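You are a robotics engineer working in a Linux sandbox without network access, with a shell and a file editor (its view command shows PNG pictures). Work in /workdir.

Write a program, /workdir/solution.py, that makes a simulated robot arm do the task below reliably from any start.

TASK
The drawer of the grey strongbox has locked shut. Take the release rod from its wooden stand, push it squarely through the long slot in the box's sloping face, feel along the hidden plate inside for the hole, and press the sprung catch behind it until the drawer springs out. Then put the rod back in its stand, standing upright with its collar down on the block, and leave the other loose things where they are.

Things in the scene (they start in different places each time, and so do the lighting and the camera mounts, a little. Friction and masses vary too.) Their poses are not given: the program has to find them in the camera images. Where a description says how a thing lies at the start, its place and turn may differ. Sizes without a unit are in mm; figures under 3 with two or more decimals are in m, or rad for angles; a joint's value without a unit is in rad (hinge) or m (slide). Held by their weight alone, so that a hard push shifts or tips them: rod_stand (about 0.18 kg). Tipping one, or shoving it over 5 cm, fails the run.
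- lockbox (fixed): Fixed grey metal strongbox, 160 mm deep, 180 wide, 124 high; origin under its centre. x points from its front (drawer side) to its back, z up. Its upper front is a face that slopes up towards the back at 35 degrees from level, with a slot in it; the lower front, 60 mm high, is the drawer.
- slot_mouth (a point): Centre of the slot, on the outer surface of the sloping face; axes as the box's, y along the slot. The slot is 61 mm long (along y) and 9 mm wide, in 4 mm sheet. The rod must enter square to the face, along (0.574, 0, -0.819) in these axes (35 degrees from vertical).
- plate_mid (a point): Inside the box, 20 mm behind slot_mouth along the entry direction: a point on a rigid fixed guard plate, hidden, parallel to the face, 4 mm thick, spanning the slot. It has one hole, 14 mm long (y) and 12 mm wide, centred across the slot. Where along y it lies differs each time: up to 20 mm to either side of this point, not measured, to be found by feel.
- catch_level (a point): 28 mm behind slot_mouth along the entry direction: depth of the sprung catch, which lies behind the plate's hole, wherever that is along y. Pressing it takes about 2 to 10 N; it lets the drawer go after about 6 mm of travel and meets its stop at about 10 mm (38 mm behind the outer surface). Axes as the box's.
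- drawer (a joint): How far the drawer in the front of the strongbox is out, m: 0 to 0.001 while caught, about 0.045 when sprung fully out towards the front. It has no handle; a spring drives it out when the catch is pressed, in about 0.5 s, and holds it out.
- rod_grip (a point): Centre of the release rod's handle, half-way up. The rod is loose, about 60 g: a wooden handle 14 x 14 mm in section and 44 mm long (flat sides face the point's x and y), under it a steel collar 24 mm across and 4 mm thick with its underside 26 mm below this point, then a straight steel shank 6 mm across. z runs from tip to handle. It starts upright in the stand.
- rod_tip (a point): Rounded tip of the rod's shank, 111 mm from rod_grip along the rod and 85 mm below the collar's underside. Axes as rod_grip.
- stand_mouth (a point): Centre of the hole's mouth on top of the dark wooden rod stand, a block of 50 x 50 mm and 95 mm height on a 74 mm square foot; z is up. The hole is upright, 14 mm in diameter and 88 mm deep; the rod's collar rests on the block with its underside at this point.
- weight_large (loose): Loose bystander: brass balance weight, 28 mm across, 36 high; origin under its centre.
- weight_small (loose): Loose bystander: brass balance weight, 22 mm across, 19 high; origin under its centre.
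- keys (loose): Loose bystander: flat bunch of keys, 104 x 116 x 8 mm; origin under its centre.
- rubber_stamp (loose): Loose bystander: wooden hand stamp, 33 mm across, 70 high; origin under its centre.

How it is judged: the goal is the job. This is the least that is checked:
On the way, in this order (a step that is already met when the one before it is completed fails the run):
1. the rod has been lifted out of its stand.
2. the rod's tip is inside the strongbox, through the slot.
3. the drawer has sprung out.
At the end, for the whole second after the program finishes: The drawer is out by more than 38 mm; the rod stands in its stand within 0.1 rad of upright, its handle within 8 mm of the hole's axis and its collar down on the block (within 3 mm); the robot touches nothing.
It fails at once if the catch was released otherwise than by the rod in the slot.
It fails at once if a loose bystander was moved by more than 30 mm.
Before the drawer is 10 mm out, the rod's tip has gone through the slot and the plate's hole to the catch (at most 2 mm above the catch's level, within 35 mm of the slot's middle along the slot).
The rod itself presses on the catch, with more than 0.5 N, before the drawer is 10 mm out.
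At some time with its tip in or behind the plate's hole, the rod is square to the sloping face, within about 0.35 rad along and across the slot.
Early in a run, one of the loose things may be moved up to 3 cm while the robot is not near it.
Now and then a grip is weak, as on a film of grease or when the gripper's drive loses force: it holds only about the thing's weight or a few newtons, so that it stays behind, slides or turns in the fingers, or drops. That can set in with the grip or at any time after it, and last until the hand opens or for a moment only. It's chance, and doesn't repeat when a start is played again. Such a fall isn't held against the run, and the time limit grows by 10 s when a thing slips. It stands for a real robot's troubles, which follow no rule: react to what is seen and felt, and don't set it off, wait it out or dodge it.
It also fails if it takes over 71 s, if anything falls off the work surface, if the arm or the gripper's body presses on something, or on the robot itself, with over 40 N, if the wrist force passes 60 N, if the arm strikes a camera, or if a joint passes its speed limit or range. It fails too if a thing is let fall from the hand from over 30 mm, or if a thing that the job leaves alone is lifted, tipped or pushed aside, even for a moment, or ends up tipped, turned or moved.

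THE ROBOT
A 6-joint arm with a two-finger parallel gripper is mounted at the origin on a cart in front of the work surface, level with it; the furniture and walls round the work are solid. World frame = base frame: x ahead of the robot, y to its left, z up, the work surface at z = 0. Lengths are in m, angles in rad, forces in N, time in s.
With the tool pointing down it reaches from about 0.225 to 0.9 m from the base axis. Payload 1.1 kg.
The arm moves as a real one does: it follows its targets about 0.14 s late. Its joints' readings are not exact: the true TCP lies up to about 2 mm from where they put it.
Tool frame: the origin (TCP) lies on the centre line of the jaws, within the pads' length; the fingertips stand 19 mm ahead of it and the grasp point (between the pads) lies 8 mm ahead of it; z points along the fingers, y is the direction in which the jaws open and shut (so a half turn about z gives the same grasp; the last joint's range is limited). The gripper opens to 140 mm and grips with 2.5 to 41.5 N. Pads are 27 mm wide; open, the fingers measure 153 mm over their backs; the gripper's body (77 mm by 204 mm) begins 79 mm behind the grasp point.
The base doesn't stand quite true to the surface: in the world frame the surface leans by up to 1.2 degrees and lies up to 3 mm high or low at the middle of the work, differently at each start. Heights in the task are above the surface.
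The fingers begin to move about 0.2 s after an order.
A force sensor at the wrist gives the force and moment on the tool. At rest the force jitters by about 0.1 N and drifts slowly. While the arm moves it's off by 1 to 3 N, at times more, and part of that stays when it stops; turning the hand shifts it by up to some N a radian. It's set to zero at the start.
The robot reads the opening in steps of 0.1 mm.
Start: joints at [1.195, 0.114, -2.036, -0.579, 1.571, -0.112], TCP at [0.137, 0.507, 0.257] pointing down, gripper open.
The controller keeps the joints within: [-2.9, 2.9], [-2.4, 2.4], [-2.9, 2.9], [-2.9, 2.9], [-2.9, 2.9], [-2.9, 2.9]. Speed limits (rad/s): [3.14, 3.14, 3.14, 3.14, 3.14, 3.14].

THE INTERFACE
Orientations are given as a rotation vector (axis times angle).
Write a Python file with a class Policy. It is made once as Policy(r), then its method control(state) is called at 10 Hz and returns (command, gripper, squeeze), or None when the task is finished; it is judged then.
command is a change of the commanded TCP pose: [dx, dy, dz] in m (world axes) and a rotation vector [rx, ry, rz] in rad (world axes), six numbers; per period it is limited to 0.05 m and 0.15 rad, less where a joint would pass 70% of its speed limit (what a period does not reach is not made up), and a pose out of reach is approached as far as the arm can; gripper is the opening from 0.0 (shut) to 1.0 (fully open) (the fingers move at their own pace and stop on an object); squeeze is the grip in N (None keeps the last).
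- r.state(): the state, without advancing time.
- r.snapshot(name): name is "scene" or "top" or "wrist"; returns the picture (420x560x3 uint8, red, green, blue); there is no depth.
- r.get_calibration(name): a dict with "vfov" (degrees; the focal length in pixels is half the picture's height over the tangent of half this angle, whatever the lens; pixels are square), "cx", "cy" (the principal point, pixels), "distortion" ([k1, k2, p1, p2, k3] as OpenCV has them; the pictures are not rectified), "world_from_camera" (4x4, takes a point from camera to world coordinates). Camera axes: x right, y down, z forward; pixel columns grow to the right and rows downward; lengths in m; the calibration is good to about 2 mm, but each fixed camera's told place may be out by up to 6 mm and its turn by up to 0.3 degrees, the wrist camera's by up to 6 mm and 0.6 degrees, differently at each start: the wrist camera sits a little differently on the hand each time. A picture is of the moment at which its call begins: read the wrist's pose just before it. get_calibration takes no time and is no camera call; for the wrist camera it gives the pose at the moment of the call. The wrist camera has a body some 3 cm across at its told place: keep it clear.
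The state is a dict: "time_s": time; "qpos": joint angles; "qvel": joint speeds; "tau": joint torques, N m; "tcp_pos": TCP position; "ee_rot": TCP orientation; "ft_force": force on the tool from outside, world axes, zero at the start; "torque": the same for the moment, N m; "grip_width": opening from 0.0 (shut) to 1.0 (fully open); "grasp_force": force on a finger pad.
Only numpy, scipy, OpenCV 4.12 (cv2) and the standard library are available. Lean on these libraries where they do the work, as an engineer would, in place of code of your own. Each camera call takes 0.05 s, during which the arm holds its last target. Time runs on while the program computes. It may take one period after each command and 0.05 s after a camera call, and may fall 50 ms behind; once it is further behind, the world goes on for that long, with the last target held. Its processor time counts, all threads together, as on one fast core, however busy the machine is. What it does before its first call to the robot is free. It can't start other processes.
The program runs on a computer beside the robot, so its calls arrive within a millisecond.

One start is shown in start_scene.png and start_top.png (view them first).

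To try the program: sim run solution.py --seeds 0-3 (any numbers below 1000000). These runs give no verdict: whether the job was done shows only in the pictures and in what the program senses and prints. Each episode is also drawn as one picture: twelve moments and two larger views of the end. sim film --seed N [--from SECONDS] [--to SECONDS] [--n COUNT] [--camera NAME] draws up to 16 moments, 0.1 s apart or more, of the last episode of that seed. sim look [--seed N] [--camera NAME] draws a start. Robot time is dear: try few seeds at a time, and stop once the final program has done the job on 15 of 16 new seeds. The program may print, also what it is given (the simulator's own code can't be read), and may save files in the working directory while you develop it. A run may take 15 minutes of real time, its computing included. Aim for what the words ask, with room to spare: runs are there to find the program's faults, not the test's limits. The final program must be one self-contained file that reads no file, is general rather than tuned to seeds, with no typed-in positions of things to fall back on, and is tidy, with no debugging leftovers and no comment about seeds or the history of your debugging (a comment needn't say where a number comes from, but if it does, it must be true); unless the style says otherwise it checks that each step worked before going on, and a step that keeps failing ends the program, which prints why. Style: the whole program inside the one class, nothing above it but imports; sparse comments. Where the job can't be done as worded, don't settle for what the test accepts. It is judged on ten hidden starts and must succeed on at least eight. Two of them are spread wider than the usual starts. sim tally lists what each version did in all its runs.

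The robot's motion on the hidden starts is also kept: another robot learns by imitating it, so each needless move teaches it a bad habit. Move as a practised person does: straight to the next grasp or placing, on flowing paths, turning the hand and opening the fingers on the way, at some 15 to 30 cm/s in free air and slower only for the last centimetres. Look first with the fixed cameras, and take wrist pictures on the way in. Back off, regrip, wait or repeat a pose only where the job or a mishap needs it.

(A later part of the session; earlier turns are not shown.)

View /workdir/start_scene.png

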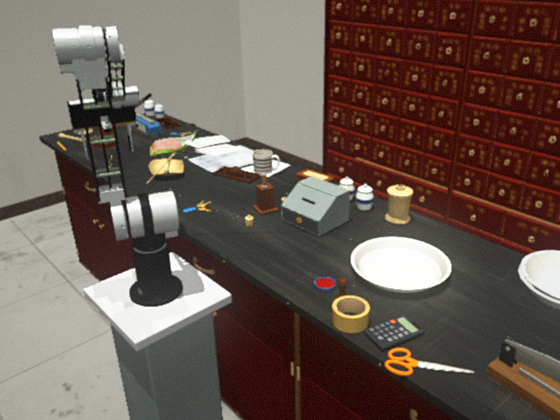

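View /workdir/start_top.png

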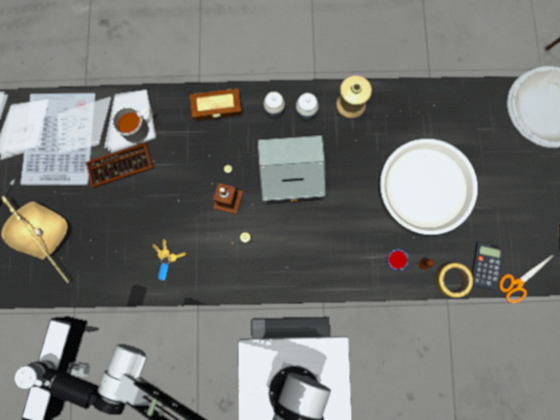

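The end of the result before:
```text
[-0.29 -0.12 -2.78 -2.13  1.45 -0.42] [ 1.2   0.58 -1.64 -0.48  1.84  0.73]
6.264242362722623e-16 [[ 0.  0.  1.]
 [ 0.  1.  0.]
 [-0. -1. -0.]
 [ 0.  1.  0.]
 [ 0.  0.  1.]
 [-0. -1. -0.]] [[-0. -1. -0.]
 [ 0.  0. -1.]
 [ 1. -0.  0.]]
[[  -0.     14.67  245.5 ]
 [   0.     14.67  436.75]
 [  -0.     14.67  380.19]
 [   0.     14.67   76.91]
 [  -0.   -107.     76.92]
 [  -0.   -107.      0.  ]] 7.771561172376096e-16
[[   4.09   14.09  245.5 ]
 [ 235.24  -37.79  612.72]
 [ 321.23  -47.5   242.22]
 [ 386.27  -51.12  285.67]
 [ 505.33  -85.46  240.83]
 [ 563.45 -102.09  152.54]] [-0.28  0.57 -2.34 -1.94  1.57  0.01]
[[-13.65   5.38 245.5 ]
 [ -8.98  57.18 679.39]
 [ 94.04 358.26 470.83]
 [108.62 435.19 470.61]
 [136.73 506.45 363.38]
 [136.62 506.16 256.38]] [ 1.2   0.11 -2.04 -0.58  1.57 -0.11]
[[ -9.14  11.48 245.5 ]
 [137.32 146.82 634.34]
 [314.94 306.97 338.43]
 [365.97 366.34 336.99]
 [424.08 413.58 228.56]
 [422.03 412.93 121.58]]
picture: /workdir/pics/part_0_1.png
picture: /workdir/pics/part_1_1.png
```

View /workdir/pics/part_0_1.png

```bash
cd /workdir; cat >> u.py <<'E'
class Fake:
    def __init__(s,snaps): s.S=snaps; s.i=0
    def state(s): return s.S[s.i][1]
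    def get_calibration(s,n): return s.S[s.i][2]
    def snapshot(s,n): return s.S[s.i][3]
def replay(k):
    from solution import Policy
    F=Fake(load(k)['snaps']); p=Policy(F)
    def at(i): F.i=i; return p.look(F.S[i][0])
    p.stand=p.spot_stand(at(0),at(1)); p.slot=p.spot_slot(at(0)); p.calibrate_mount(at(2))
    return p,at,F.S
def over(p,v,model,T,k=4,box=(190,180,140,160),cover=()):
    im=zoom(np.uint8(v['rgb']),k)
    for n,_,uv,_ in p.outline(v,model,T,cover):
        for q in uv: cv2.circle(im,tuple(((q+.5)*k-.5).round().astype(int).tolist()),1,(0,255,0),-1)
    x,y,W,H=box; return im[y*k:(y+H)*k,x*k:(x+W)*k]
E
cat > m.py <<'E'
from u import *
ims=[]
for k in (0,1):
    p,at,S=replay(k); p.held=p.pose([0,0,.111])
    for i in (5,6,7,8,9,14):
        v=at(i); p.measure_held_rod(v); ims.append(over(p,v,p.rod_model(),p.hand@p.held,6,(228,200,54,135),p.fingers()))
save(grid(ims,6))
E
python3 m.py
```

View /workdir/pics/a.png

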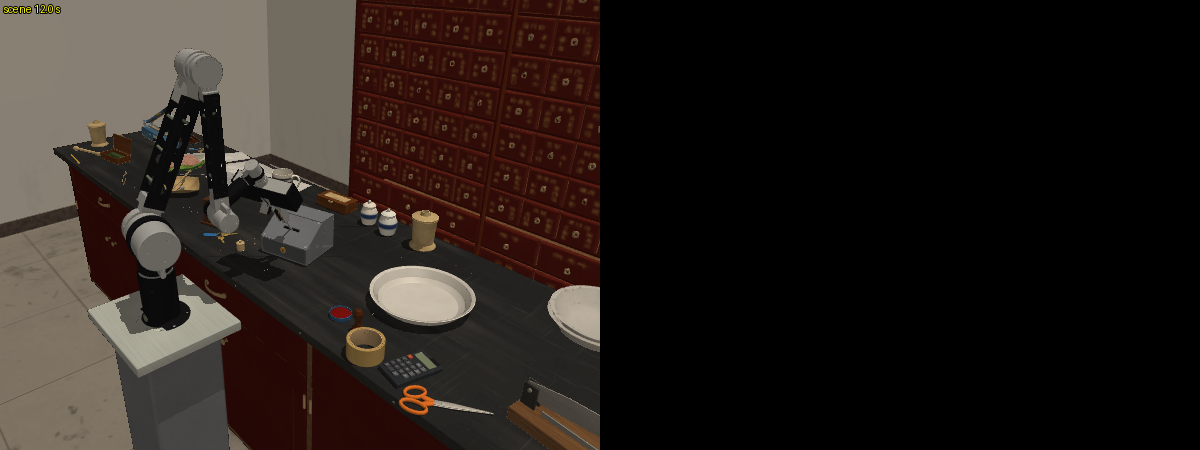

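```text
0.1 mount [-3.08 -4.39  0.2 ] [0.98 1.  ]
4.5 held [  0.73   0.45 110.61  -3.18   7.99   0.28] [0.93 0.91 0.45 1.  ]
4.9 held [  0.89   0.51 110.35  -3.68   7.95   0.5 ] [0.96 0.91 0.   1.  ]
5.5 held [  0.49   0.44 110.3   -2.99   4.72   0.66] [0.93 0.91 0.64 1.  ]
6.9 held [  1.19   0.68 109.94  -5.33   8.89   1.08] [0.93 0.87 0.36 0.59]
7.3 held [  1.51   0.63 109.72  -5.07  10.26   1.41] [0.93 0.86 0.18 0.51]
12.7 held [  0.82   0.4  109.57  -3.27   4.16   1.93] [0.92 0.92 0.36 1.  ]
0.1 mount [ 3.99 -3.43 -0.27] [0.85 0.99]
4.0 held [  0.16   0.14 110.45  -1.12   3.11   0.32] [0.95 0.7  0.27 1.  ]
4.3 held [  0.3    0.18 110.19  -1.8    2.85   0.64] [1.   0.74 0.   1.  ]
4.8 held [ -0.01   0.21 110.06  -1.57   0.48   0.87] [1.   0.75 0.45 1.  ]
6.1 held [  0.85  -0.13 109.87   0.59   6.17   0.74] [0.9  0.74 0.09 0.58]
6.5 held [  1.18   0.52 109.79  -2.65   8.54   0.43] [0.9  0.75 0.18 0.82]
14.3 held [  1.18   0.19 109.62  -0.83   7.84   0.58] [0.95 0.74 0.27 0.91]
```

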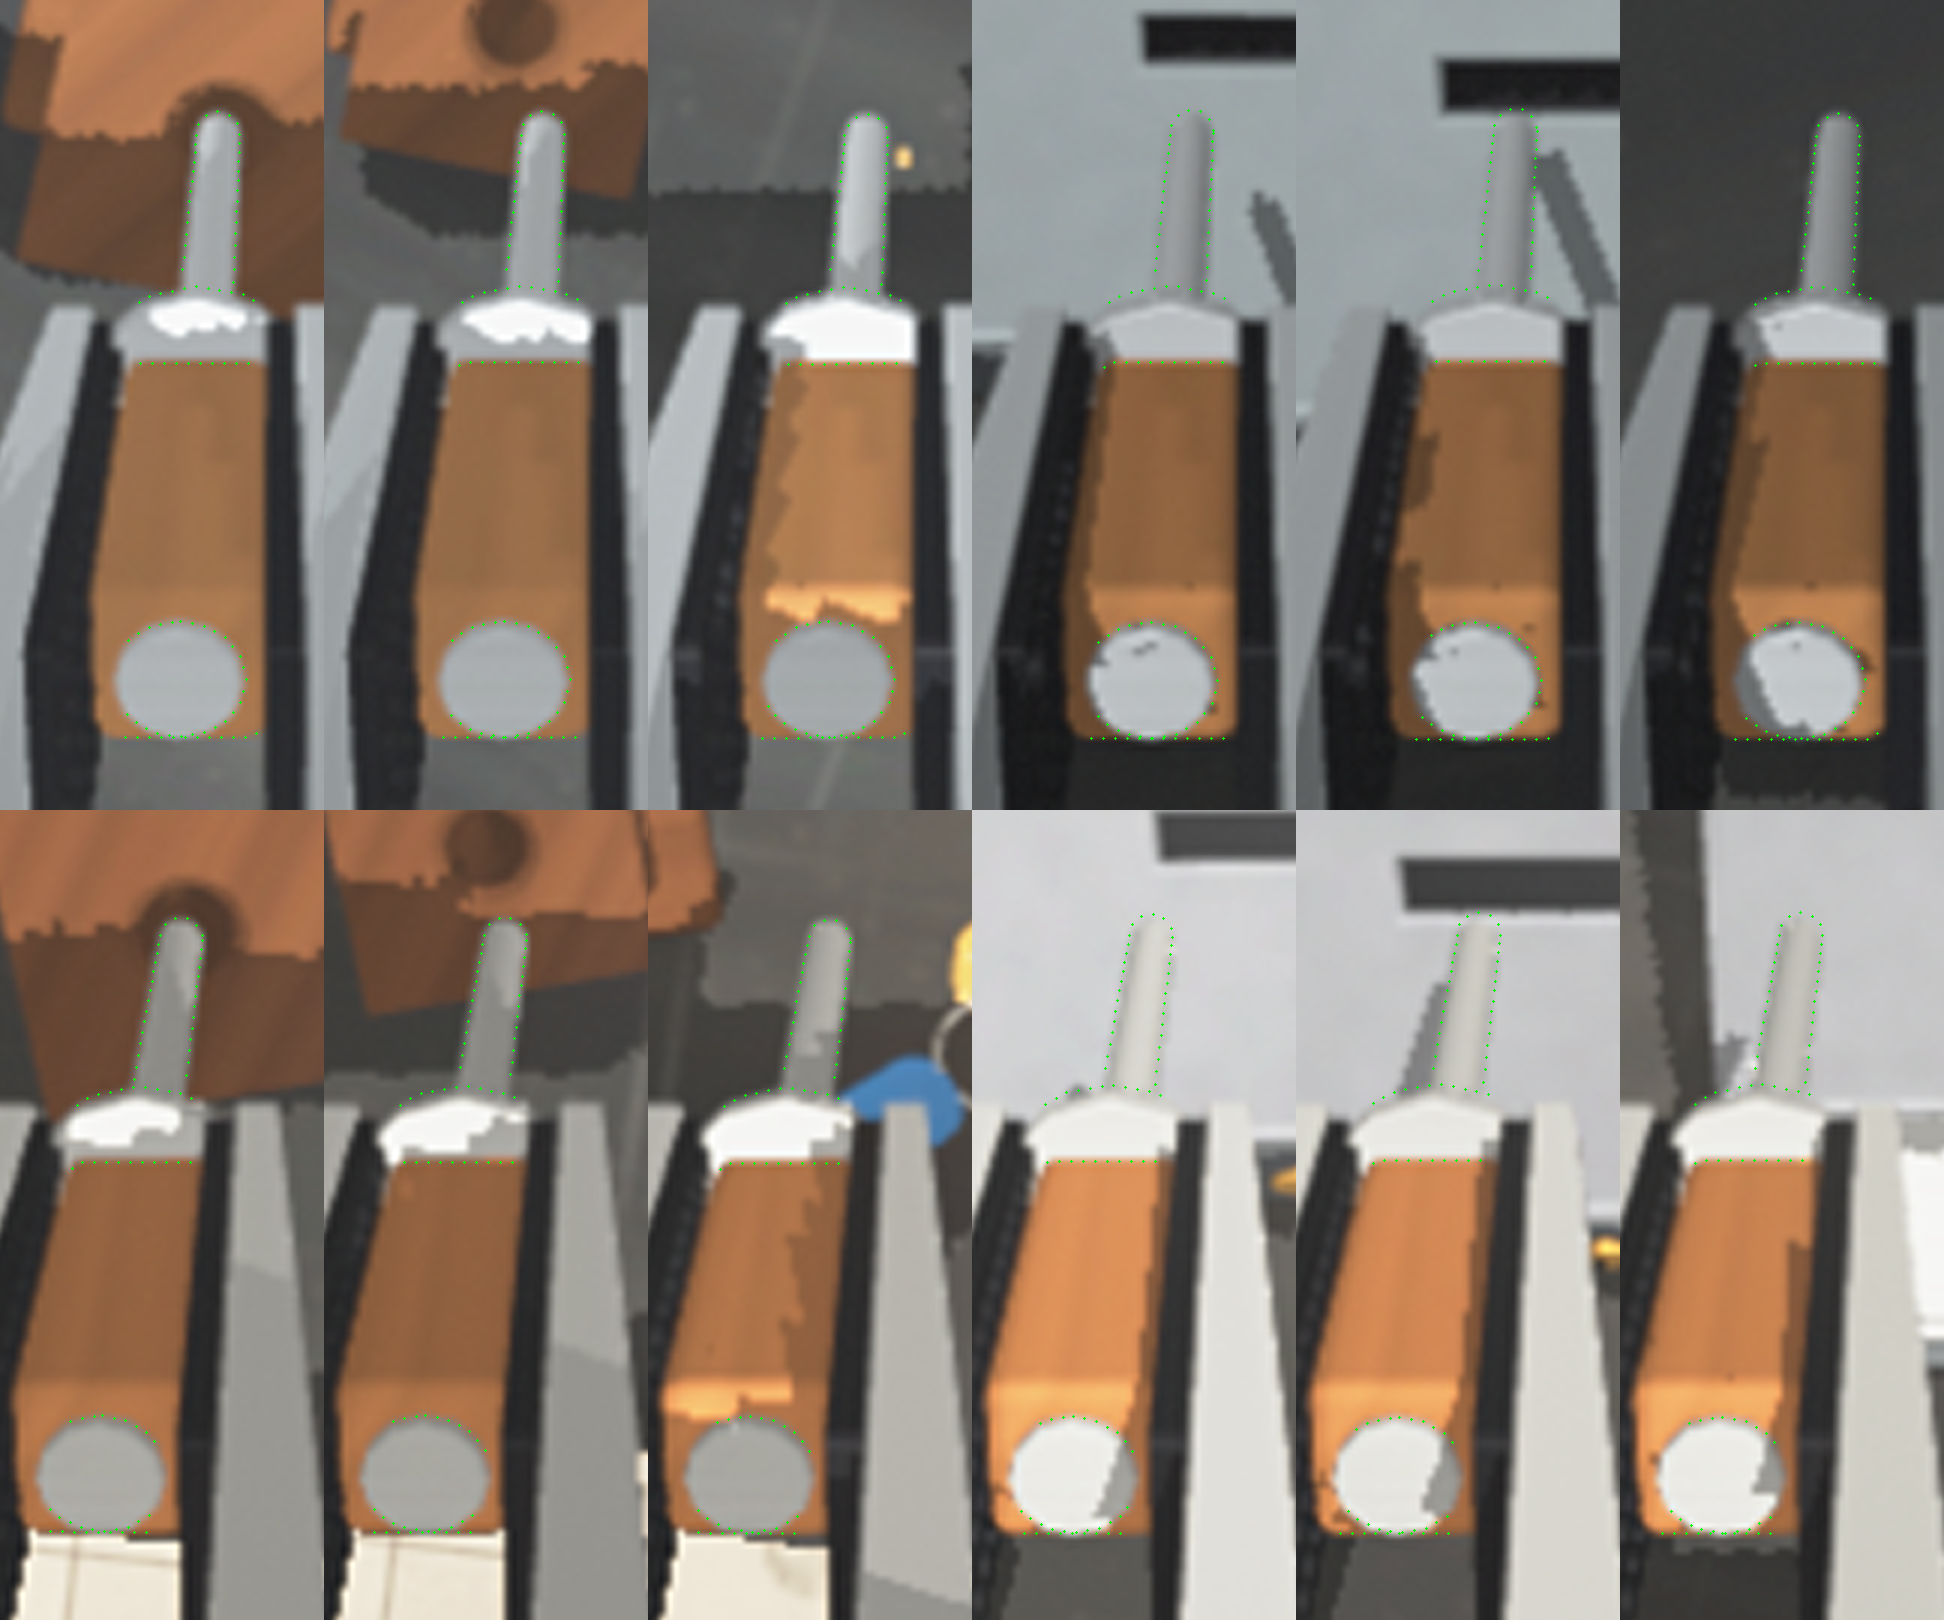

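```bash
cd /workdir; cat > ed.py <<'E'
import re
class Ed:
    def __init__(s,f='solution.py'): s.f=f; s.t=open(f).read()
    def rep(s,a,b):
        assert s.t.count(a)==1,(s.t.count(a),a); s.t=s.t.replace(a,b)
    def span(s,a,b,new):
        i=s.t.index(a); j=s.t.index(b,i); s.t=s.t[:i]+new+s.t[j:]
    def save(s): open(s.f,'w').write(s.t)
E
cat > e1.py <<'E'
from ed import Ed
e=Ed()
e.rep('''    CATCH_STOP = 0.038
''','''    PLATE_TO_STOP = 0.018
''')
e.rep('''    class Failure(Exception):
        pass
''','''    class Failure(Exception):
        """Ends the program."""

    class Mishap(Exception):
        """Calls for a fresh grip on the rod."""
''')
e.rep('''        self.held = None
        self.job''','''        self.held = None
        self.drawer_out = False
        self.job''')
e.rep("self.JAWS, 35.0","self.JAWS, 38.0")
e.span("    def run(self):","    # Motion:",'''    def run(self):
        self.survey()
        yield from self.approach_rod()
        standing = True
        for _ in range(8):
            try:
                if standing:
                    standing = False
                    yield from self.take_from_stand()
                    yield from self.carry_to_slot()
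                    yield from self.release_drawer()
                elif self.held is None:
                    standing = yield from self.recover_rod()
                if not standing:
                    yield from self.put_back()
                    standing = True
                if self.drawer_out:
                    yield from self.leave()
                    print("Done: the drawer is out and the rod is back in its stand.")
                    return
            except self.Mishap as mishap:
                why = str(mishap)
                print(f"At {self.state['time_s']:.1f} s: {why}")
                self.halt()
        raise self.Failure("too many mishaps, the last: " + why)

    def survey(self):
        top, scene, wrist = [self.look(name) for name in ("top", "scene", "wrist")]
        self.stand = self.spot_stand(top, scene)
        self.slot = self.spot_slot(top)
        self.calibrate_mount(wrist)
        self.side = np.copysign(1, self.apply(inv(self.slot), self.stand[:3, 3])[1])

    def approach_rod(self):
        self.aim(self.facing_down(self.stand[:3, 3] + [0, 0, 0.105], self.yaw(self.slot) + 0.6))
        self.opening = 0.05
        for _ in range(8):
            yield from self.until(lambda: self.in_sight(self.stand) or not self.legs)
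            view = self.look()
            seen = self.measure_stand(view, search=True)
            yield
            if seen and self.measure_standing_rod(view, self.yaw(self.slot) + 0.35):
                break
            yield
        else:
            raise self.Failure("the wrist camera does not find the rod in its stand")
        self.aim(self.hand_on(self.rod, back=0.08), least=max(self.left(), 0.6))
        yield from self.follow(0.5)
        self.aim(self.hand_on(self.rod), least=1.1)
        yield from self.follow(0.5)
        view = self.look()
        if self.measure_stand(view) and self.measure_standing_rod(view, self.yaw(self.rod)):
            self.aim(self.hand_on(self.rod), least=0.5)

    def take_from_stand(self):
        if not self.legs:
            self.aim(self.hand_on(self.rod), least=0.3, speed=0.08)
        yield from self.follow()
        yield from self.grip()
        self.aim(self.goal @ self.pose([0, 0, self.STAND_HEIGHT - self.SHANK - self.CARRY_HEIGHT]), least=1.1)
        for left in (0.5, 0.3):
            yield from self.follow(left)
            self.require_firm_grip(self.look(), refine=left < 0.4)

    def grip(self):
        self.opening = 0.0
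        yield from self.until(lambda: self.gap < 0.015 and self.state["grasp_force"] > 20, 1.2)
        held = inv(self.hand) @ self.rod
        self.held = self.gripped = self.pose(held[:3, 3] * [1, 0, 1], [0, self.pitch(held), 0])
        self.check_hold()
        if self.gap > 0.016 or self.state["grasp_force"] < 20:
            raise self.Mishap("the fingers did not close firmly on the handle")

    def require_firm_grip(self, view, refine=False):
        self.measure_held_rod(view, refine)
        if norm(self.held[:3, 3] - self.gripped[:3, 3]) > 0.006:
            raise self.Mishap("the rod has slipped in the fingers")

    def carry_to_slot(self):
        y = self.side * self.SWEEP
        self.aim(self.hand_for(self.slot, [0, y, -0.07]))
        yield from self.follow(self.left() / 2)
        self.require_firm_grip(self.look())
        yield from self.follow(0.4)
        self.target = np.array([0, y, -0.01])
        self.aim(self.hand_for(self.slot, self.target), least=0.9)
        yield from self.follow(0.4)
        for _ in range(5):
            view = self.look()
            self.require_firm_grip(view)
            if self.measure_slot(view):
                break
            yield
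        else:
            raise self.Mishap("the wrist camera does not find the slot")
        self.aim(self.hand_for(self.slot, self.target), least=0.4)
        yield from self.follow(0.1)

    def release_drawer(self):
        yield from self.enter_slot()
        shut = self.drawer_space(self.look())
        for _ in range(3):
            yield from self.feel_for_hole()
            yield from self.press_catch(shut)
            if self.drawer_out:
                return
        raise self.Mishap("the drawer does not spring out")

    def enter_slot(self):
        for _ in range(3):
            view = self.look()
            self.require_firm_grip(view)
            self.measure_slot(view)
            tip, push = yield from self.insert(self.slot, self.PLATE + 0.005, [0.013, 0.019], [0.025, 0.006])
            if tip[2] > 0.012:
                self.plate = min(tip[2], self.PLATE + 0.001)
                return
            self.target[2] = -0.01
            self.target[0] -= 0.0015 * np.sign(push[0])
            self.aim(self.hand_for(self.slot, self.target), least=0.6)
            yield from self.follow(guarded=False)
        raise self.Mishap("the rod does not go into the slot")

    def feel_for_hole(self):
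        """Draws the tip along the plate with a light push until it sinks in."""
        heading, unloaded = -self.side, 0
        for _ in range(120):
            tip, push = self.touch(self.slot)
            self.say('feel', self.target * 1e3, tip * 1e3, push)
            if tip[2] > self.plate + 0.004 and not self.shifted_in_slot(self.look()):
                return
            if heading * tip[1] > self.SWEEP + 0.003:
                heading = -heading
            if push[2] > 1:
                if unloaded > 2:
                    self.target[2] = tip[2] + 0.001
                unloaded = 0
                self.target[1] += heading * 0.0015
                self.target[2] += 0.000025 * (4 - push[2]) - 0.0001 * max(push[2] - 14, 0)
            else:
                unloaded += 1
                self.target[2] += min(0.0002 * unloaded, 0.001)
            yield from self.steer(self.slot, push)
        raise self.Mishap("no hole is felt in the plate")

    def press_catch(self, shut):
        pressed = 0
        for tick in range(50):
            tip, push = self.touch(self.slot)
            self.say('press', self.target * 1e3, tip * 1e3, push)
            short = self.plate + self.PLATE_TO_STOP - 0.001 - self.target[2]
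            pressed += push[2] > 13
            if tick % 2 == 0 and (short < 0.001 or pressed):
                view = self.look()
                self.say('drawer', np.mean(self.drawer_space(view) > 1.25 * shut))
                self.drawer_out = np.mean(self.drawer_space(view) > 1.25 * shut) > 0.3
                if self.shifted_in_slot(view) or self.drawer_out or pressed > 6:
                    return
            self.target[2] += min(0.0012 if short > 0 else 0.0003, 0.0002 * (15 - push[2]))
            yield from self.steer(self.slot, push)

    def shifted_in_slot(self, view):
        """Takes account of the rod having been pushed back through the fingers."""
        before = self.held
        self.measure_held_rod(view)
        slide = self.held[2, 3] - before[2, 3]
        self.held = before @ self.pose([0, 0, slide])
        self.target[2] += slide
        return abs(slide) > 0.001

    def put_back(self):
        tip = (inv(self.stand) @ self.hand @ self.held)[:3, 3]
        inside = norm(tip[:2]) < 0.01 and tip[2] > 0.005
        if not inside:
            yield from self.carry_to_stand()
        for _ in range(3):
            view = self.look()
            self.measure_held_rod(view)
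            if not inside:
                self.measure_stand(view)
            socket = self.turned(self.stand, self.yaw(self.goal))
            self.target = np.array([0, 0, min(tip[2], self.SHANK - 0.002) if inside else -0.012])
            self.aim(self.hand_for(socket, self.target), least=0.2, speed=0.04)
            yield from self.follow(0.2 if self.left() < 0.4 else 0)
            tip, push = yield from self.insert(socket, self.SHANK + 0.004, [0.008, 0.024, 0.06, 0.082],
                                               [0.028, 0.1, 0.1, 0.008])
            if tip[2] > self.SHANK - 0.008:
                break
            inside = False
            self.aim(self.hand_for(socket, [0, 0, -0.012]), least=0.7)
            yield from self.follow(guarded=False)
        else:
            raise self.Mishap("the rod does not go into its stand")
        self.rod, self.held = socket @ self.pose([0, 0, self.SHANK]), None
        self.opening = 0.05
        if not (yield from self.until(lambda: self.gap > 0.02, 2.0)):
            raise self.Failure("the fingers do not open")

    def carry_to_stand(self):
        rod = self.goal @ self.held
        rise = (self.CARRY_HEIGHT - rod[2, 3]) / max(-rod[2, 2], 0.5)
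        if rise > 0.005 and norm(rod[:2, 3] - self.stand[:2, 3]) > 0.03:
            self.aim(self.hand_for(rod, [0, 0, -rise]), least=0.4, speed=0.11)
            yield from self.follow(0.3, guarded=False)
            self.measure_held_rod(self.look())
        askew = abs(self.pitch(self.held)) > 0.5
        socket = self.turned(self.stand, self.bearing(self.stand) if askew else self.yaw(self.goal))
        above = [0, 0, self.STAND_HEIGHT - self.CARRY_HEIGHT]
        self.aim(self.hand_for(socket, above), least=0.5)
        yield from self.follow(0.6)
        self.measure_held_rod(self.look())
        self.aim(self.hand_for(socket, above), least=self.left())
        yield from self.follow(0.4)
        self.aim(self.hand_for(socket, [0, 0, -0.012]), least=0.8)
        yield from self.follow(0.2)

    def leave(self):
        if self.goal[2, 3] < self.stand[2, 3] + 0.08:
            self.aim(self.goal @ self.pose([0, 0, -0.07]), least=0.7)
        yield from self.follow()
        if not self.measure_standing_rod(self.look(), self.yaw(self.hand)):
            raise self.Mishap("the rod is not seen standing in its stand")

    # A lost rod

    def recover_rod(self):
        self.opening = 0.05
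        yield from self.until(lambda: False, 0.8)
        view = self.look()
        self.look('top')
        self.look('scene')
        if self.measure_stand(view) and self.measure_standing_rod(view, self.yaw(self.hand)):
            return True
        raise self.Failure("lost")

''')
e.span("    def follow(","    def until(",'''    def halt(self):
        self.legs, self.goal = [], self.cmd

    def follow(self, left=0.0, guarded=True):
        while self.left() > left:
            yield
            self.check_hold()
            if guarded and norm(self.force) > 20:
                self.halt()
                self.aim(self.pose(0.005 * self.force / norm(self.force)) @ self.hand)
                yield from self.until(lambda: not self.legs and norm(self.force) < 10, 1.0)
                raise self.Mishap("the hand has bumped into something")

    def check_hold(self):
        if self.held is not None and self.gap < 0.009:
            self.rod, self.held = self.hand @ self.held, None
            raise self.Mishap("the rod is not in the fingers")

''')
e.span("    def steer(","    def touch(",'''    def insert(self, frame, depth, marks, speeds):
        """Feeds the tip along the frame's z until it meets something or is at the given depth."""
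        free = [self.force]
        for _ in range(80):
            self.zero = np.mean(free[-5:], axis=0)
            tip, push = self.touch(frame)
            self.say('ins', self.target * 1e3, tip * 1e3, push)
            speed = np.interp(self.target[2], marks, speeds)
            if push[2] > 2 + 40 * speed:
                self.target[2] = tip[2] + 0.001
                self.aim(self.hand_for(frame, self.target))
                break
            if tip[2] > depth:
                break
            if tip[2] < 0:
                free.append(self.force)
            if tip[2] < 0.01 and not self.legs and abs(push[0]) < 1:
                self.target[0] -= 0.12 * np.clip(tip[0], -0.001, 0.001)
            self.target[2] += speed / 10
            yield from self.steer(frame, push)
        self.say('inserted', tip * 1e3, push)
        return tip, push

    def steer(self, frame, push):
        rub = np.sign(push[0]) * max(abs(push[0]) - 1 - 0.15 * abs(push[2]), 0)
        self.target[0] -= np.clip(0.0001 * rub, -0.0004, 0.0004)
        self.aim(self.hand_for(frame, self.target))
        yield
        self.check_hold()

''')
e.span("    def hand_for(","    # Geometry",'''    def hand_for(self, frame, tip):
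        """Hand pose for a tip position; tilted less where the elbow would fold to its limit."""
        for ease in np.arange(0, 0.4, 0.005):
            T = frame @ self.pose(tip, [0, -ease, 0]) @ inv(self.held)
            wrist = self.apply(T, [0, 0, -0.214]) - [0, 0, 0.2455]
            link = np.cross(T[:3, 2], [-wrist[1], wrist[0], 0])
            if norm(wrist - 0.154 * link / norm(link)) > 0.14:
                break
        return T

''')
e.rep('''    def facing_down(''','''    @staticmethod
    def pitch(T):
        return np.arctan2(T[0, 2], T[2, 2])

    @staticmethod
    def bearing(T):
        return np.arctan2(T[1, 3], T[0, 3])

    def facing_down(''')
e.rep("[(-0.0564, 0), (0.0525, 0), (0.1116, 0.0414)]","[(-0.0567, 0), (0.0528, 0), (0.1123, 0.0417)]")
e.rep("(-0.0897, 0.0897)","(-0.0902, 0.0902)")
e.rep('''view, near=None):
        near = self.yaw(self.slot) + 0.3 if near is None else near
''','''view, near):
''')
e.rep('''        turns = [self''','''        if min(share.values()) < 0.5:
            return False
        turns = [self''')
e.rep("        return min(share.values()) > 0.5\n","        return True\n")
e.span("    def measure_held_rod(","    # Pictures",'''    def measure_held_rod(self, view, refine=False):
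        """Updates the rod's pose in the hand if the handle is seen to have moved."""
        model, cover = self.rod_model(), self.fingers()
        model["collar"] = (self.drum(0.0115, -0.089, -0.086), "any", ("handle",))
        handle = {name: model[name] for name in ("cap", "handle")}
        T = self.hand @ self.held
        seen, share = self.fit(view, handle, T, [0.0002, 0.0005, 0.002, 0.002, 0.02, 0.005], cover,
                               pivot=-0.11, reaches=(3, 2))
        moved = min(share.values()) < 0.5 or norm(seen[:3, 3] - T[:3, 3]) > 0.0015
        self.say('watch', (inv(T) @ seen)[:3, 3] * 1e3, list(share.values()))
        if min(share.values()) < 0.5:
            for slides, turns in ((np.arange(-15, 36, 3), np.arange(-8, 9) * 0.08),
                                  (np.arange(-2, 3), np.arange(-5, 6) * 0.015)):
                poses = [T @ self.pose([0, 0, -0.11 + s / 2], [0, a, 0]) @ self.pose([0, 0, 0.11 + s / 2])
                         for s in slides / 1000 for a in turns]
                T = self.search(view, model, poses, 2, cover)
        if moved or refine:
            T, share = self.fit(view, model, T, [0.001, 0.0005, 0.002 if moved else 0.0005, 0.005, 0.03, 0.005],
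                                cover, pivot=-0.11, reaches=(4, 2))
            self.say('held', self.change(np.eye(4), inv(self.hand) @ T) * 1e3, list(share.values()))
            if share["cap"] + share["handle"] + share["shank"] > 1.2:
                self.held = inv(self.hand) @ T

    def drawer_space(self, view):
        """Brightness, relative to the lid's, where the open drawer shows beside the fingers."""
        across = np.r_[-0.075:-0.04:0.003, 0.042:0.076:0.003]
        level = self.slot @ self.pose(turn=[0, -self.SLOPE, 0])
        space = self.apply(level, self.brick(np.arange(-0.07, -0.055, 0.002), across, [0.045]))
        lid = self.apply(level, self.brick(np.arange(0.06, 0.1, 0.005), across, [-0.03]))
        space, lid = [self.sample(view["light"], self.project(view, p)[None]) ** 2 for p in (space, lid)]
        return space / np.median(lid)

''')
e.save()
E
python3 e1.py; python3 go.py solution.py 1-4 > o.txt; grep -v -E " (feel|press|ins) " o.txt; awk '/^seed 2:/,/^seed 4:/' o.txt | grep -E " (feel|press|ins) " | head -130
```

```text
seed 1: ran (19.05 s)
  peaks (forces smoothed over 0.04 s; joint_speed as a share of its limit): {'wrist_N': 10.17, 'joint_speed': 0.37}
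  printed:
    0.1 mount [ 3.99 -3.43 -0.27] [0.85 0.99]
    1.1 stand [422.7  410.25  95.71] 0.3 [0.97 0.95]
    1.2 rod [-0.12  0.01 -0.04] 0.09 [1. 1.]
    2.3 stand [421.22 412.5   96.51] 0.3 [0.97 0.96]
    2.3 rod [-0.21  0.24 -0.04] 0.09 [1. 1.]
    4.0 watch [ 2.09 -0.04  0.61] [0.95 0.65]
    4.0 held [ 1.3800e+00  2.9000e-01  1.1066e+02 -2.1400e+00  1.1240e+01  6.0000e-02] [0.95 0.95 0.83 0.74]
    4.2 watch [-0.03 -0.04  0.02] [0.95 0.89]
    4.2 held [  0.62   0.26 110.54  -2.44   4.06   0.19] [0.95 0.9  1.   1.  ]
    5.2 watch [-0.28  0.07  2.2 ] [0.95 0.79]
    5.2 held [ -0.34   0.5  111.62  -3.44  -9.84   0.15] [0.95 0.84 1.   1.  ]
    6.3 watch [ 0.46 -0.03  0.26] [0.95 0.79]
    6.3 slot [489.54  40.85  92.08] [-0.02  9.61  2.33] [0.95 1.  ]
    6.7 watch [ 0.49 -0.05  0.25] [0.95 0.74]
    6.7 slot [489.66  40.85  92.  ] [0.05 0.03 0.14] [0.96 1.  ]
    8.2 inserted [  0.57 -18.51  18.59] [0.39 0.31 6.14]
    10.2 watch [ 0.56 -0.04  0.28] [0.95 0.74]
    11.3 drawer 0.76
    11.3 watch [ 0.5  -0.05  0.28] [0.9  0.89]
    12.1 watch [ 0.57 -0.03  0.2 ] [0.95 0.68]
    13.5 watch [ 0.6  -0.05  0.25] [0.95 0.84]
    14.3 watch [ 0.39 -0.06  0.43] [1.   0.79]
    14.3 stand [421.42 412.06  96.85] 0.3 [0.97 1.  ]
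    16.7 inserted [ 1.02 -0.67 82.75] [ 1.17 -0.57  3.75]
    17.7 rod [-0.25 -0.7  -0.04] 0.27 [1. 1.]
    Done: the drawer is out and the rod is back in its stand.
seed 2: ran (18.85 s)
  peaks (forces smoothed over 0.04 s; joint_speed as a share of its limit): {'wrist_N': 8.98, 'joint_speed': 0.32}
  printed:
    0.1 mount [-1.06 -4.69 -2.47] [0.86 0.98]
    1.8 stand [559.44 314.37 101.08] 0.07 [0.99 0.86]
    1.9 rod [-0.57 -0.46 -0.03] 0.09 [0.92 1.  ]
    2.6 stand [558.48 316.14 100.17] 0.07 [0.99 0.97]
    2.6 rod [-0.32  0.17 -0.04] 0.01 [1. 1.]
    4.2 watch [ 1.88 -0.07 -0.31] [0.96 0.82]
    4.2 held [ 1.6600e+00  5.4000e-01  1.1099e+02 -4.2700e+00  1.7360e+01  2.0000e-02] [0.96 0.87 0.64 0.74]
    4.5 watch [-0.52 -0.04 -0.12] [0.96 0.82]
    4.5 held [ 3.8000e-01  4.2000e-01  1.1092e+02 -3.6500e+00  6.7800e+00  8.0000e-02] [0.96 0.77 0.64 1.  ]
    5.5 watch [0.56 0.02 0.1 ] [0.92 0.82]
    6.6 watch [ 0.4  -0.    0.02] [0.92 0.82]
    6.6 slot [ 592.87 -105.97   90.18] [-5.61  4.02  0.74] [0.99 1.  ]
    7.0 watch [ 0.43 -0.01  0.02] [0.92 0.86]
    7.0 slot [ 592.88 -105.75   90.02] [-0.13 -0.22  0.11] [1. 1.]
    8.7 inserted [  0.55 -18.61  19.39] [ 0.71 -0.18  4.94]
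    9.9 watch [ 0.29 -0.   -0.03] [0.92 0.86]
    10.8 drawer 0.42
    10.8 watch [ 0.49 -0.02 -0.03] [0.92 0.77]
    11.6 watch [ 0.33 -0.02 -0.02] [0.92 0.86]
    13.0 watch [ 0.57 -0.03  0.1 ] [0.96 0.82]
    13.8 watch [ 0.55 -0.    0.14] [0.96 0.86]
    13.8 stand [557.8  315.84 100.4 ] 0.07 [0.99 1.  ]
    16.5 inserted [ 0.75 -1.23 84.61] [ 0.51 -0.63  4.29]
    17.5 rod [ 0.29 -0.74 -0.02] -0.25 [1.   0.97]
    Done: the drawer is out and the rod is back in its stand.
seed 3: ran (19.65 s)
  peaks (forces smoothed over 0.04 s; joint_speed as a share of its limit): {'wrist_N': 8.26, 'joint_speed': 0.4}
  printed:
    0.1 mount [-1.13 -1.11  1.82] [0.99 1.  ]
    1.4 stand [509.67 347.83  94.75] -0.14 [1.   0.89]
    1.6 rod [-0.27 -0.06 -0.03] 0.14 [1. 1.]
    2.3 stand [508.64 349.56  96.63] -0.13 [0.95 1.  ]
    2.3 rod [ 0.02 -0.14 -0.02] 0.05 [1. 1.]
    4.0 watch [ 1.27 -0.12  0.52] [1.   0.87]
    4.2 watch [ 1.06 -0.16  0.64] [0.85 1.  ]
    4.2 held [-3.0000e-02  5.3000e-01  1.1146e+02 -4.7300e+00  7.4000e-01 -3.4000e-01] [0.85 1.   0.55 1.  ]
    5.2 watch [-0.34 -0.   -0.35] [0.96 0.86]
    6.4 watch [ 0.11 -0.   -0.42] [0.96 0.83]
    6.4 slot [506.48 -51.07  89.68] [-2.58 -3.34  3.46] [0.99 1.  ]
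    6.8 watch [ 0.09 -0.   -0.41] [0.96 0.83]
    6.8 slot [506.58 -50.8   89.34] [-0.1  -0.26  0.34] [0.99 1.  ]
    8.5 inserted [  0.64 -18.58  19.6 ] [ 0.62 -0.02  4.18]
    10.4 watch [ 0.08 -0.03 -0.34] [0.96 0.78]
    11.3 drawer 0.41
    11.3 watch [ 0.08 -0.1  -0.28] [0.92 0.83]
    12.1 watch [ 0.15 -0.02 -0.38] [0.93 0.78]
    13.6 watch [ 0.43 -0.02 -0.13] [0.96 0.91]
    14.4 watch [ 0.46 -0.02 -0.12] [0.96 0.91]
    14.4 stand [509.07 349.23  98.15] -0.13 [0.98 1.  ]
    17.3 inserted [ 0.95 -1.   86.41] [ 0.57 -0.27  4.06]
    18.3 rod [ 0.56 -0.73  0.37] 0.05 [1. 1.]
    Done: the drawer is out and the rod is back in its stand.
seed 4: ran (18.8 s)
  peaks (forces smoothed over 0.04 s; joint_speed as a share of its limit): {'wrist_N': 9.26, 'joint_speed': 0.53}
  printed:
    0.1 mount [-0.17  1.58 -4.74] [0.88 1.  ]
    1.4 stand [443.12 260.94  99.31] 0.48 [0.92 0.98]
    1.6 rod [ 0.17  0.5  -0.03] -0.6 [1. 1.]
    2.9 stand [442.43 262.75  97.96] 0.47 [0.97 0.96]
    2.9 rod [ 0.34 -0.03 -0.03] -0.6 [1. 1.]
    4.5 watch [ 1.14 -0.21 -0.43] [0.96 0.71]
    4.8 watch [ 1.11 -0.19 -0.42] [0.96 0.77]
    4.8 held [ 0.0000e+00  4.6000e-01  1.1139e+02 -4.9200e+00  1.7500e+00  5.0000e-02] [0.96 0.71 0.9  1.  ]
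    5.3 watch [ 0.63 -0.06  0.06] [1.   0.71]
    6.0 watch [ 0.93 -0.04  0.11] [0.96 0.73]
    6.0 slot [651.22  60.56  93.9 ] [4.99 0.29 3.61] [0.95 1.  ]
    6.3 watch [ 0.95 -0.05  0.07] [0.92 0.73]
    6.3 slot [651.48  60.58  93.83] [ 0.16 -0.08  0.19] [0.94 1.  ]
    8.5 inserted [  0.73 -18.82  21.75] [ 1.26 -0.63  5.54]
    10.6 watch [ 0.93 -0.04  0.07] [0.92 0.73]
    11.4 drawer 0.15
    11.4 watch [ 0.87 -0.02  0.07] [1.   0.73]
    11.7 drawer 0.77
    11.7 watch [ 0.82 -0.05  0.18] [0.92 0.86]
    12.4 watch [ 0.93 -0.05  0.11] [0.92 0.77]
    12.9 watch [ 0.91 -0.05  0.01] [1.   0.73]
    13.8 watch [ 0.83 -0.05  0.14] [0.96 0.73]
    13.8 stand [442.09 262.16  97.8 ] 0.48 [0.99 1.  ]
    16.4 inserted [ 0.71 -1.48 84.67] [ 1.17 -0.93  5.79]
    17.4 rod [ 0.98 -0.63 -0.04] -0.25 [1. 1.]
    Done: the drawer is out and the rod is back in its stand.
seed 1 drawn, picture: /workdir/pics/film_21_1.png
seed 2 drawn, picture: /workdir/pics/film_21_2.png
seed 3 drawn, picture: /workdir/pics/film_21_3.png
seed 4 drawn, picture: /workdir/pics/film_21_4.png
4 run
    7.0 ins [  0. -18. -10.] [  4.56 -21.24 -21.89] [0. 0. 0.]
    7.1 ins [  0.  -18.   -7.5] [  1.36 -19.22 -13.24] [ 0.44 -0.2   0.23]
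    7.2 ins [ -0.12 -18.    -5.  ] [  1.42 -18.77 -10.1 ] [ 0.   -0.31  0.27]
    7.3 ins [ -0.24 -18.    -2.5 ] [  1.15 -18.65  -7.05] [-0.08 -0.08  0.18]
    7.4 ins [ -0.36 -18.     0.  ] [  1.04 -18.7   -4.45] [0.32 0.05 0.1 ]
    7.5 ins [ -0.48 -18.     2.5 ] [  0.91 -18.71  -1.9 ] [ 0.07  0.02 -0.07]
    7.6 ins [ -0.59 -18.     5.  ] [  0.72 -18.7    0.67] [-0.22 -0.03  0.16]
    7.7 ins [ -0.68 -18.     7.5 ] [  0.54 -18.69   3.23] [ 0.17  0.22 -0.27]
    7.8 ins [ -0.74 -18.    10.  ] [  0.42 -18.67   5.77] [ 0.16 -0.01  0.19]
    7.9 ins [ -0.79 -18.    12.5 ] [  0.32 -18.66   8.29] [ 0.47 -0.45  0.17]
    8.0 ins [ -0.83 -18.    15.  ] [  0.25 -18.64  10.8 ] [-0.28 -0.06  0.14]
    8.1 ins [ -0.83 -18.    16.87] [  0.18 -18.63  13.28] [-0.69 -0.    0.37]
    8.2 ins [ -0.83 -18.    18.14] [  0.1  -18.62  15.36] [-0.19 -0.01  0.01]
    8.3 ins [ -0.83 -18.    19.01] [  0.1  -18.61  16.84] [0.12 0.2  0.09]
    8.4 ins [ -0.83 -18.    19.61] [  0.16 -18.61  17.82] [-0.07  0.12 -0.18]
    8.5 ins [ -0.83 -18.    20.21] [  0.21 -18.61  18.51] [-0.12 -0.06 -0.34]
    8.6 ins [ -0.83 -18.    20.81] [  0.27 -18.6   19.09] [ 0.05 -0.11  0.31]
    8.7 ins [ -0.83 -18.    21.41] [  0.55 -18.61  19.39] [ 0.71 -0.18  4.94]
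    8.7 feel [ -0.83 -18.    20.39] [  0.55 -18.61  19.39] [ 0.71 -0.18  4.94]
    8.8 feel [ -0.83 -16.5   20.37] [  0.8  -18.62  19.61] [ 1.5  -0.03  9.04]
    8.9 feel [ -0.83 -15.    20.24] [  0.94 -18.41  19.58] [2.02 0.76 7.59]
    9.1 feel [ -0.83 -13.5   20.16] [  1.38 -17.48  19.47] [0.4  1.06 4.16]
    9.2 feel [ -0.83 -12.    20.15] [  1.07 -14.9   19.78] [-0.35 -0.44 -0.39]
    9.2 feel [ -0.83 -12.    20.35] [  0.5  -13.29  19.85] [ 0.02  0.05 -0.39]
    9.3 feel [ -0.83 -12.    20.75] [  0.27 -12.65  19.84] [-0.06  0.16 -0.32]
    9.4 feel [ -0.83 -12.    21.35] [  0.26 -12.6   19.85] [ 0.24  0.15 -0.28]
    9.6 feel [ -0.83 -12.    22.15] [ 1.000e-02 -1.263e+01  2.006e+01] [ 0.02  0.13 -0.23]
    9.7 feel [ -0.83 -12.    23.15] [ -0.55 -12.63  20.78] [-0.22 -0.12 -0.08]
    9.8 feel [ -0.83 -12.    24.15] [ -0.55 -12.61  21.85] [-0.21 -0.03 -0.08]
    9.8 feel [ -0.83 -12.    25.15] [ -0.3  -12.6   22.94] [ 0.02  0.06 -0.08]
    9.9 feel [ -0.83 -12.    26.15] [ -0.12 -12.58  23.99] [ 0.24  0.01 -0.23]
    9.9 press [ -0.83 -12.    26.15] [ -0.12 -12.58  23.99] [ 0.24  0.01 -0.23]
    10.1 press [ -0.83 -12.    27.35] [ -0.03 -12.56  25.29] [ 0.2   0.03 -0.29]
    10.2 press [ -0.83 -12.    28.55] [  0.15 -12.55  26.14] [ 0.06 -0.24  0.04]
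    10.3 press [ -0.83 -12.    29.75] [  0.23 -12.54  27.26] [ 0.23 -0.14  1.61]
    10.4 press [ -0.83 -12.    30.95] [  0.44 -12.54  28.12] [ 0.98 -0.02  4.71]
    10.5 press [ -0.83 -12.    32.15] [  0.42 -12.53  29.37] [0.84 0.06 4.78]
    10.6 press [ -0.83 -12.    33.35] [  0.56 -12.52  30.52] [1.29 0.06 8.57]
    10.7 press [ -0.83 -12.    34.55] [  0.7  -12.52  31.66] [0.52 0.79 7.92]
    10.8 press [ -0.83 -12.    35.75] [  0.33 -12.46  33.42] [-0.22 -0.09  2.57]
    13.8 ins [  0.   0. -12.] [  1.58  -0.56 -29.56] [0. 0. 0.]
    14.0 ins [ 0.   0.  -9.2] [  0.95  -0.5  -19.75] [ 0.6  -0.09  0.06]
    14.1 ins [ 0.   0.  -6.4] [  1.09  -0.99 -14.78] [-0.58  0.4   0.36]
    14.2 ins [-0.12  0.   -3.6 ] [ 0.42 -0.63 -9.38] [0.38 0.05 0.02]
    14.3 ins [-0.17  0.   -0.8 ] [ 0.16 -0.6  -5.75] [ 0.07  0.75 -0.02]
    14.4 ins [-0.19  0.    2.  ] [ 0.3  -0.75 -3.07] [-0.07 -0.08 -0.11]
    14.5 ins [-0.23  0.    4.8 ] [ 0.31 -0.78 -0.3 ] [ 0.07 -0.14  0.04]
    14.6 ins [-0.26  0.    7.6 ] [ 0.26 -0.74  2.59] [0.37 0.33 0.33]
    14.7 ins [-0.29  0.   10.4 ] [ 0.19 -0.7   5.47] [0.05 0.13 0.31]
    14.8 ins [-0.32  0.   14.28] [ 0.19 -0.72  8.35] [ 0.57 -0.06  0.06]
    14.9 ins [-0.34  0.   19.91] [ 0.25 -0.81 11.87] [0.18 0.08 0.37]
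    15.0 ins [-0.34  0.   28.06] [ 0.3  -0.87 16.94] [ 0.61 -0.03  0.44]
    15.1 ins [-0.34  0.   38.06] [ 0.3  -0.87 24.27] [1.43 0.53 0.54]
    15.2 ins [-0.37  0.   48.06] [ 0.14 -0.74 33.73] [ 0.    1.07 -0.12]
    15.3 ins [-0.37  0.   58.06] [-0.06 -0.58 43.91] [0.58 0.21 0.42]
    15.4 ins [-0.37  0.   68.06] [-0.08 -0.58 53.91] [ 0.26 -0.04  0.56]
    15.5 ins [-0.37  0.   74.69] [-0.13 -0.54 63.64] [ 0.72  0.35 -0.01]
    15.6 ins [-0.37  0.   78.55] [-0.34 -0.36 71.47] [ 0.59 -0.32 -0.04]
    15.7 ins [-0.37  0.   80.79] [-0.24 -0.45 76.18] [0.09 0.15 0.24]
    15.8 ins [-0.37  0.   82.1 ] [ 2.000e-02 -6.600e-01  7.868e+01] [0.29 0.42 0.33]
    15.9 ins [-0.37  0.   82.9 ] [ 0.16 -0.78 80.13] [0.2  0.55 0.08]
    16.0 ins [-0.37  0.   83.7 ] [ 0.19 -0.81 81.12] [ 0.43 -0.02  0.1 ]
    16.1 ins [-0.37  0.   84.5 ] [ 0.18 -0.81 81.99] [0.5  0.27 0.28]
    16.2 ins [-0.37  0.   85.3 ] [ 0.14 -0.77 82.89] [0.27 0.09 0.2 ]
    16.3 ins [-0.37  0.   86.1 ] [ 0.09 -0.73 83.79] [0.   0.18 0.31]
    16.4 ins [-0.37  0.   86.9 ] [ 0.13 -0.75 84.58] [ 0.61 -0.49  2.25]
    16.5 ins [-0.37  0.   87.7 ] [ 0.75 -1.23 84.61] [ 0.51 -0.63  4.29]
    6.8 ins [  0. -18. -10.] [  2.96 -15.22 -24.5 ] [0. 0. 0.]
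    6.9 ins [  0.  -18.   -7.5] [  0.31 -16.96 -14.54] [ 1.05 -0.56 -0.4 ]
    7.0 ins [  0. -18.  -5.] [  0.71 -17.5  -10.81] [ 0.1  -0.47  0.25]
    7.1 ins [ -0.09 -18.    -2.5 ] [  0.36 -17.96  -7.18] [ 0.27 -0.11  0.04]
    7.2 ins [ -0.13 -18.     0.  ] [  0.97 -18.13  -4.57] [ 0.33 -0.24  0.27]
    7.3 ins [ -0.24 -18.     2.5 ] [  1.26 -18.28  -2.04] [ 0.28 -0.16  0.09]
    7.4 ins [ -0.36 -18.     5.  ] [  1.19 -18.42   0.59] [0.31 0.04 0.11]
    7.5 ins [ -0.48 -18.     7.5 ] [  0.98 -18.52   3.24] [-0.3  -0.06  0.03]
    7.6 ins [ -0.6 -18.   10. ] [  0.79 -18.58   5.83] [-0.08 -0.16  0.48]
    7.7 ins [ -0.7 -18.   12.5] [  0.64 -18.6    8.39] [ 0.01 -0.14  0.31]
    7.8 ins [ -0.77 -18.    15.  ] [  0.52 -18.61  10.91] [ 0.17 -0.57  0.45]
    7.9 ins [ -0.77 -18.    16.87] [  0.4  -18.62  13.39] [ 0.04 -0.1   0.8 ]
    8.0 ins [ -0.77 -18.    18.14] [  0.29 -18.64  15.48] [0.1  0.1  0.37]
    8.1 ins [ -0.77 -18.    19.01] [  0.3  -18.63  16.96] [-0.05 -0.02  0.15]
    8.2 ins [ -0.77 -18.    19.61] [  0.37 -18.62  17.93] [ 0.21 -0.12  0.2 ]
    8.3 ins [ -0.77 -18.    20.21] [  0.43 -18.61  18.61] [0.01 0.07 0.52]
    8.4 ins [ -0.77 -18.    20.81] [  0.47 -18.61  19.21] [-0.01 -0.28  0.38]
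    8.5 ins [ -0.77 -18.    21.41] [  0.64 -18.58  19.6 ] [ 0.62 -0.02  4.18]
    8.5 feel [ -0.77 -18.    20.6 ] [  0.64 -18.58  19.6 ] [ 0.62 -0.02  4.18]
    8.7 feel [ -0.77 -16.5   20.6 ] [  0.76 -18.56  19.85] [0.84 0.15 8.85]
    8.8 feel [ -0.77 -15.    20.48] [  0.8  -18.43  19.79] [0.96 0.9  7.25]
    8.8 feel [ -0.77 -13.5   20.4 ] [  0.59 -17.98  19.77] [0.35 2.14 6.53]
    8.9 feel [ -0.77 -12.    20.33] [  0.59 -16.18  19.74] [-0.03  2.14  5.97]
    9.1 feel [ -0.77 -10.5   20.29] [  0.54 -14.02  19.73] [0.12 2.31 4.87]
    9.2 feel [-0.77 -9.   20.26] [  0.46 -11.95  19.7 ] [-0.18  1.41  4.41]
    9.2 feel [-0.77 -7.5  20.25] [  0.38 -10.11  19.68] [0.08 1.43 4.26]
    9.3 feel [-0.77 -6.   20.25] [ 0.32 -8.45 19.66] [0.27 1.3  3.74]
    9.4 feel [-0.77 -4.5  20.25] [ 0.28 -6.89 19.65] [0.04 0.77 3.43]
    9.6 feel [-0.77 -3.   20.27] [ 0.25 -5.34 19.65] [-0.13  0.59  2.61]
    9.7 feel [-0.77 -1.5  20.3 ] [ 0.13 -3.58 19.79] [0.14 0.   0.38]
    9.8 feel [-0.77 -1.5  20.5 ] [ 0.15 -2.32 19.83] [-0.4   0.05  0.21]
    9.8 feel [-0.77 -1.5  20.9 ] [ 0.33 -1.89 19.81] [-0.1   0.15  0.18]
    9.9 feel [-0.77 -1.5  21.5 ] [ 0.52 -1.89 19.9 ] [-0.14  0.04  0.32]
    10.1 feel [-0.77 -1.5  22.3 ] [ 0.39 -1.8  20.45] [0.07 0.33 0.1 ]
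    10.2 feel [-0.77 -1.5  23.3 ] [ 0.39 -1.61 21.21] [0.03 0.15 0.13]
    10.2 feel [-0.77 -1.5  24.3 ] [ 0.33 -1.51 22.19] [ 0.14 -0.15  0.11]
    10.3 feel [-0.77 -1.5  25.3 ] [ 0.29 -1.6  23.23] [ 0.23 -0.09  0.28]
    10.4 feel [-0.77 -1.5  26.3 ] [ 0.31 -1.68 24.25] [ 0.36 -0.23  0.38]
    10.4 press [-0.77 -1.5  26.3 ] [ 0.31 -1.68 24.25] [ 0.36 -0.23  0.38]
    10.6 press [-0.77 -1.5  27.5 ] [ 0.33 -1.77 25.53] [ 0.11 -0.42  0.47]
    10.7 press [-0.77 -1.5  28.7 ] [ 0.46 -1.81 26.37] [-0.03 -0.75  0.39]
    10.8 press [-0.77 -1.5  29.9 ] [ 0.49 -1.84 27.52] [ 0.2  -0.67  1.86]
    10.9 press [-0.77 -1.5  31.1 ] [ 0.63 -1.85 28.37] [ 0.64 -1.04  5.28]
    11.0 press [-0.77 -1.5  32.3 ] [ 0.6  -1.87 29.62] [ 0.08 -0.97  5.08]
    11.1 press [-0.77 -1.5  33.5 ] [ 0.7  -1.88 30.78] [ 0.55 -0.89  9.02]
    11.2 press [-0.77 -1.5  34.7 ] [ 0.83 -1.88 31.88] [ 0.21 -0.7   8.89]
    11.3 press [-0.77 -1.5  35.9 ] [ 0.49 -1.94 33.67] [ 0.21 -1.35  2.64]
    14.4 ins [  0.   0. -12.] [  0.08  -0.54 -28.16] [0. 0. 0.]
    14.6 ins [ 0.   0.  -9.2] [ -0.31  -0.48 -18.5 ] [ 0.35 -0.85 -0.02]
    14.7 ins [ 0.   0.  -6.4] [  0.32  -0.84 -13.92] [ 0.17 -0.02  0.31]
    14.8 ins [-0.04  0.   -3.6 ] [ 0.28 -0.86 -9.2 ] [-0.23 -0.61 -0.08]
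    14.9 ins [-0.07  0.   -0.8 ] [ 0.37 -0.92 -5.8 ] [ 0.21 -0.35 -0.1 ]
    15.0 ins [-0.12  0.    2.  ] [ 0.42 -0.97 -3.04] [-0.05  0.09 -0.08]
    15.1 ins [-0.17  0.    4.8 ] [ 0.38 -0.97 -0.26] [-0.15 -0.1   0.58]
    15.2 ins [-0.21  0.    7.6 ] [ 0.31 -0.95  2.6 ] [-0.25  0.02  0.28]
    15.3 ins [-0.25  0.   10.4 ] [ 0.24 -0.93  5.47] [-0.06 -0.2   0.06]
    15.4 ins [-0.28  0.   14.28] [ 0.24 -0.95  8.36] [-0.33  0.41 -0.26]
    15.5 ins [-0.31  0.   19.91] [ 0.32 -1.01 11.87] [-0.63  0.31  0.21]
    15.6 ins [-0.31  0.   28.06] [ 0.37 -1.08 16.94] [-0.27  0.46 -0.34]
    15.7 ins [-0.31  0.   38.06] [ 0.44 -0.99 24.27] [-1.18 -0.27  0.07]
    15.8 ins [-0.29  0.   48.06] [ 0.33 -0.78 33.72] [-0.5   0.05 -0.25]
    15.9 ins [-0.29  0.   58.06] [ 0.16 -0.6  43.91] [ 0.19  0.23 -0.32]
    16.0 ins [-0.29  0.   68.06] [ 0.18 -0.57 53.9 ] [-0.7  -0.18 -0.33]
```

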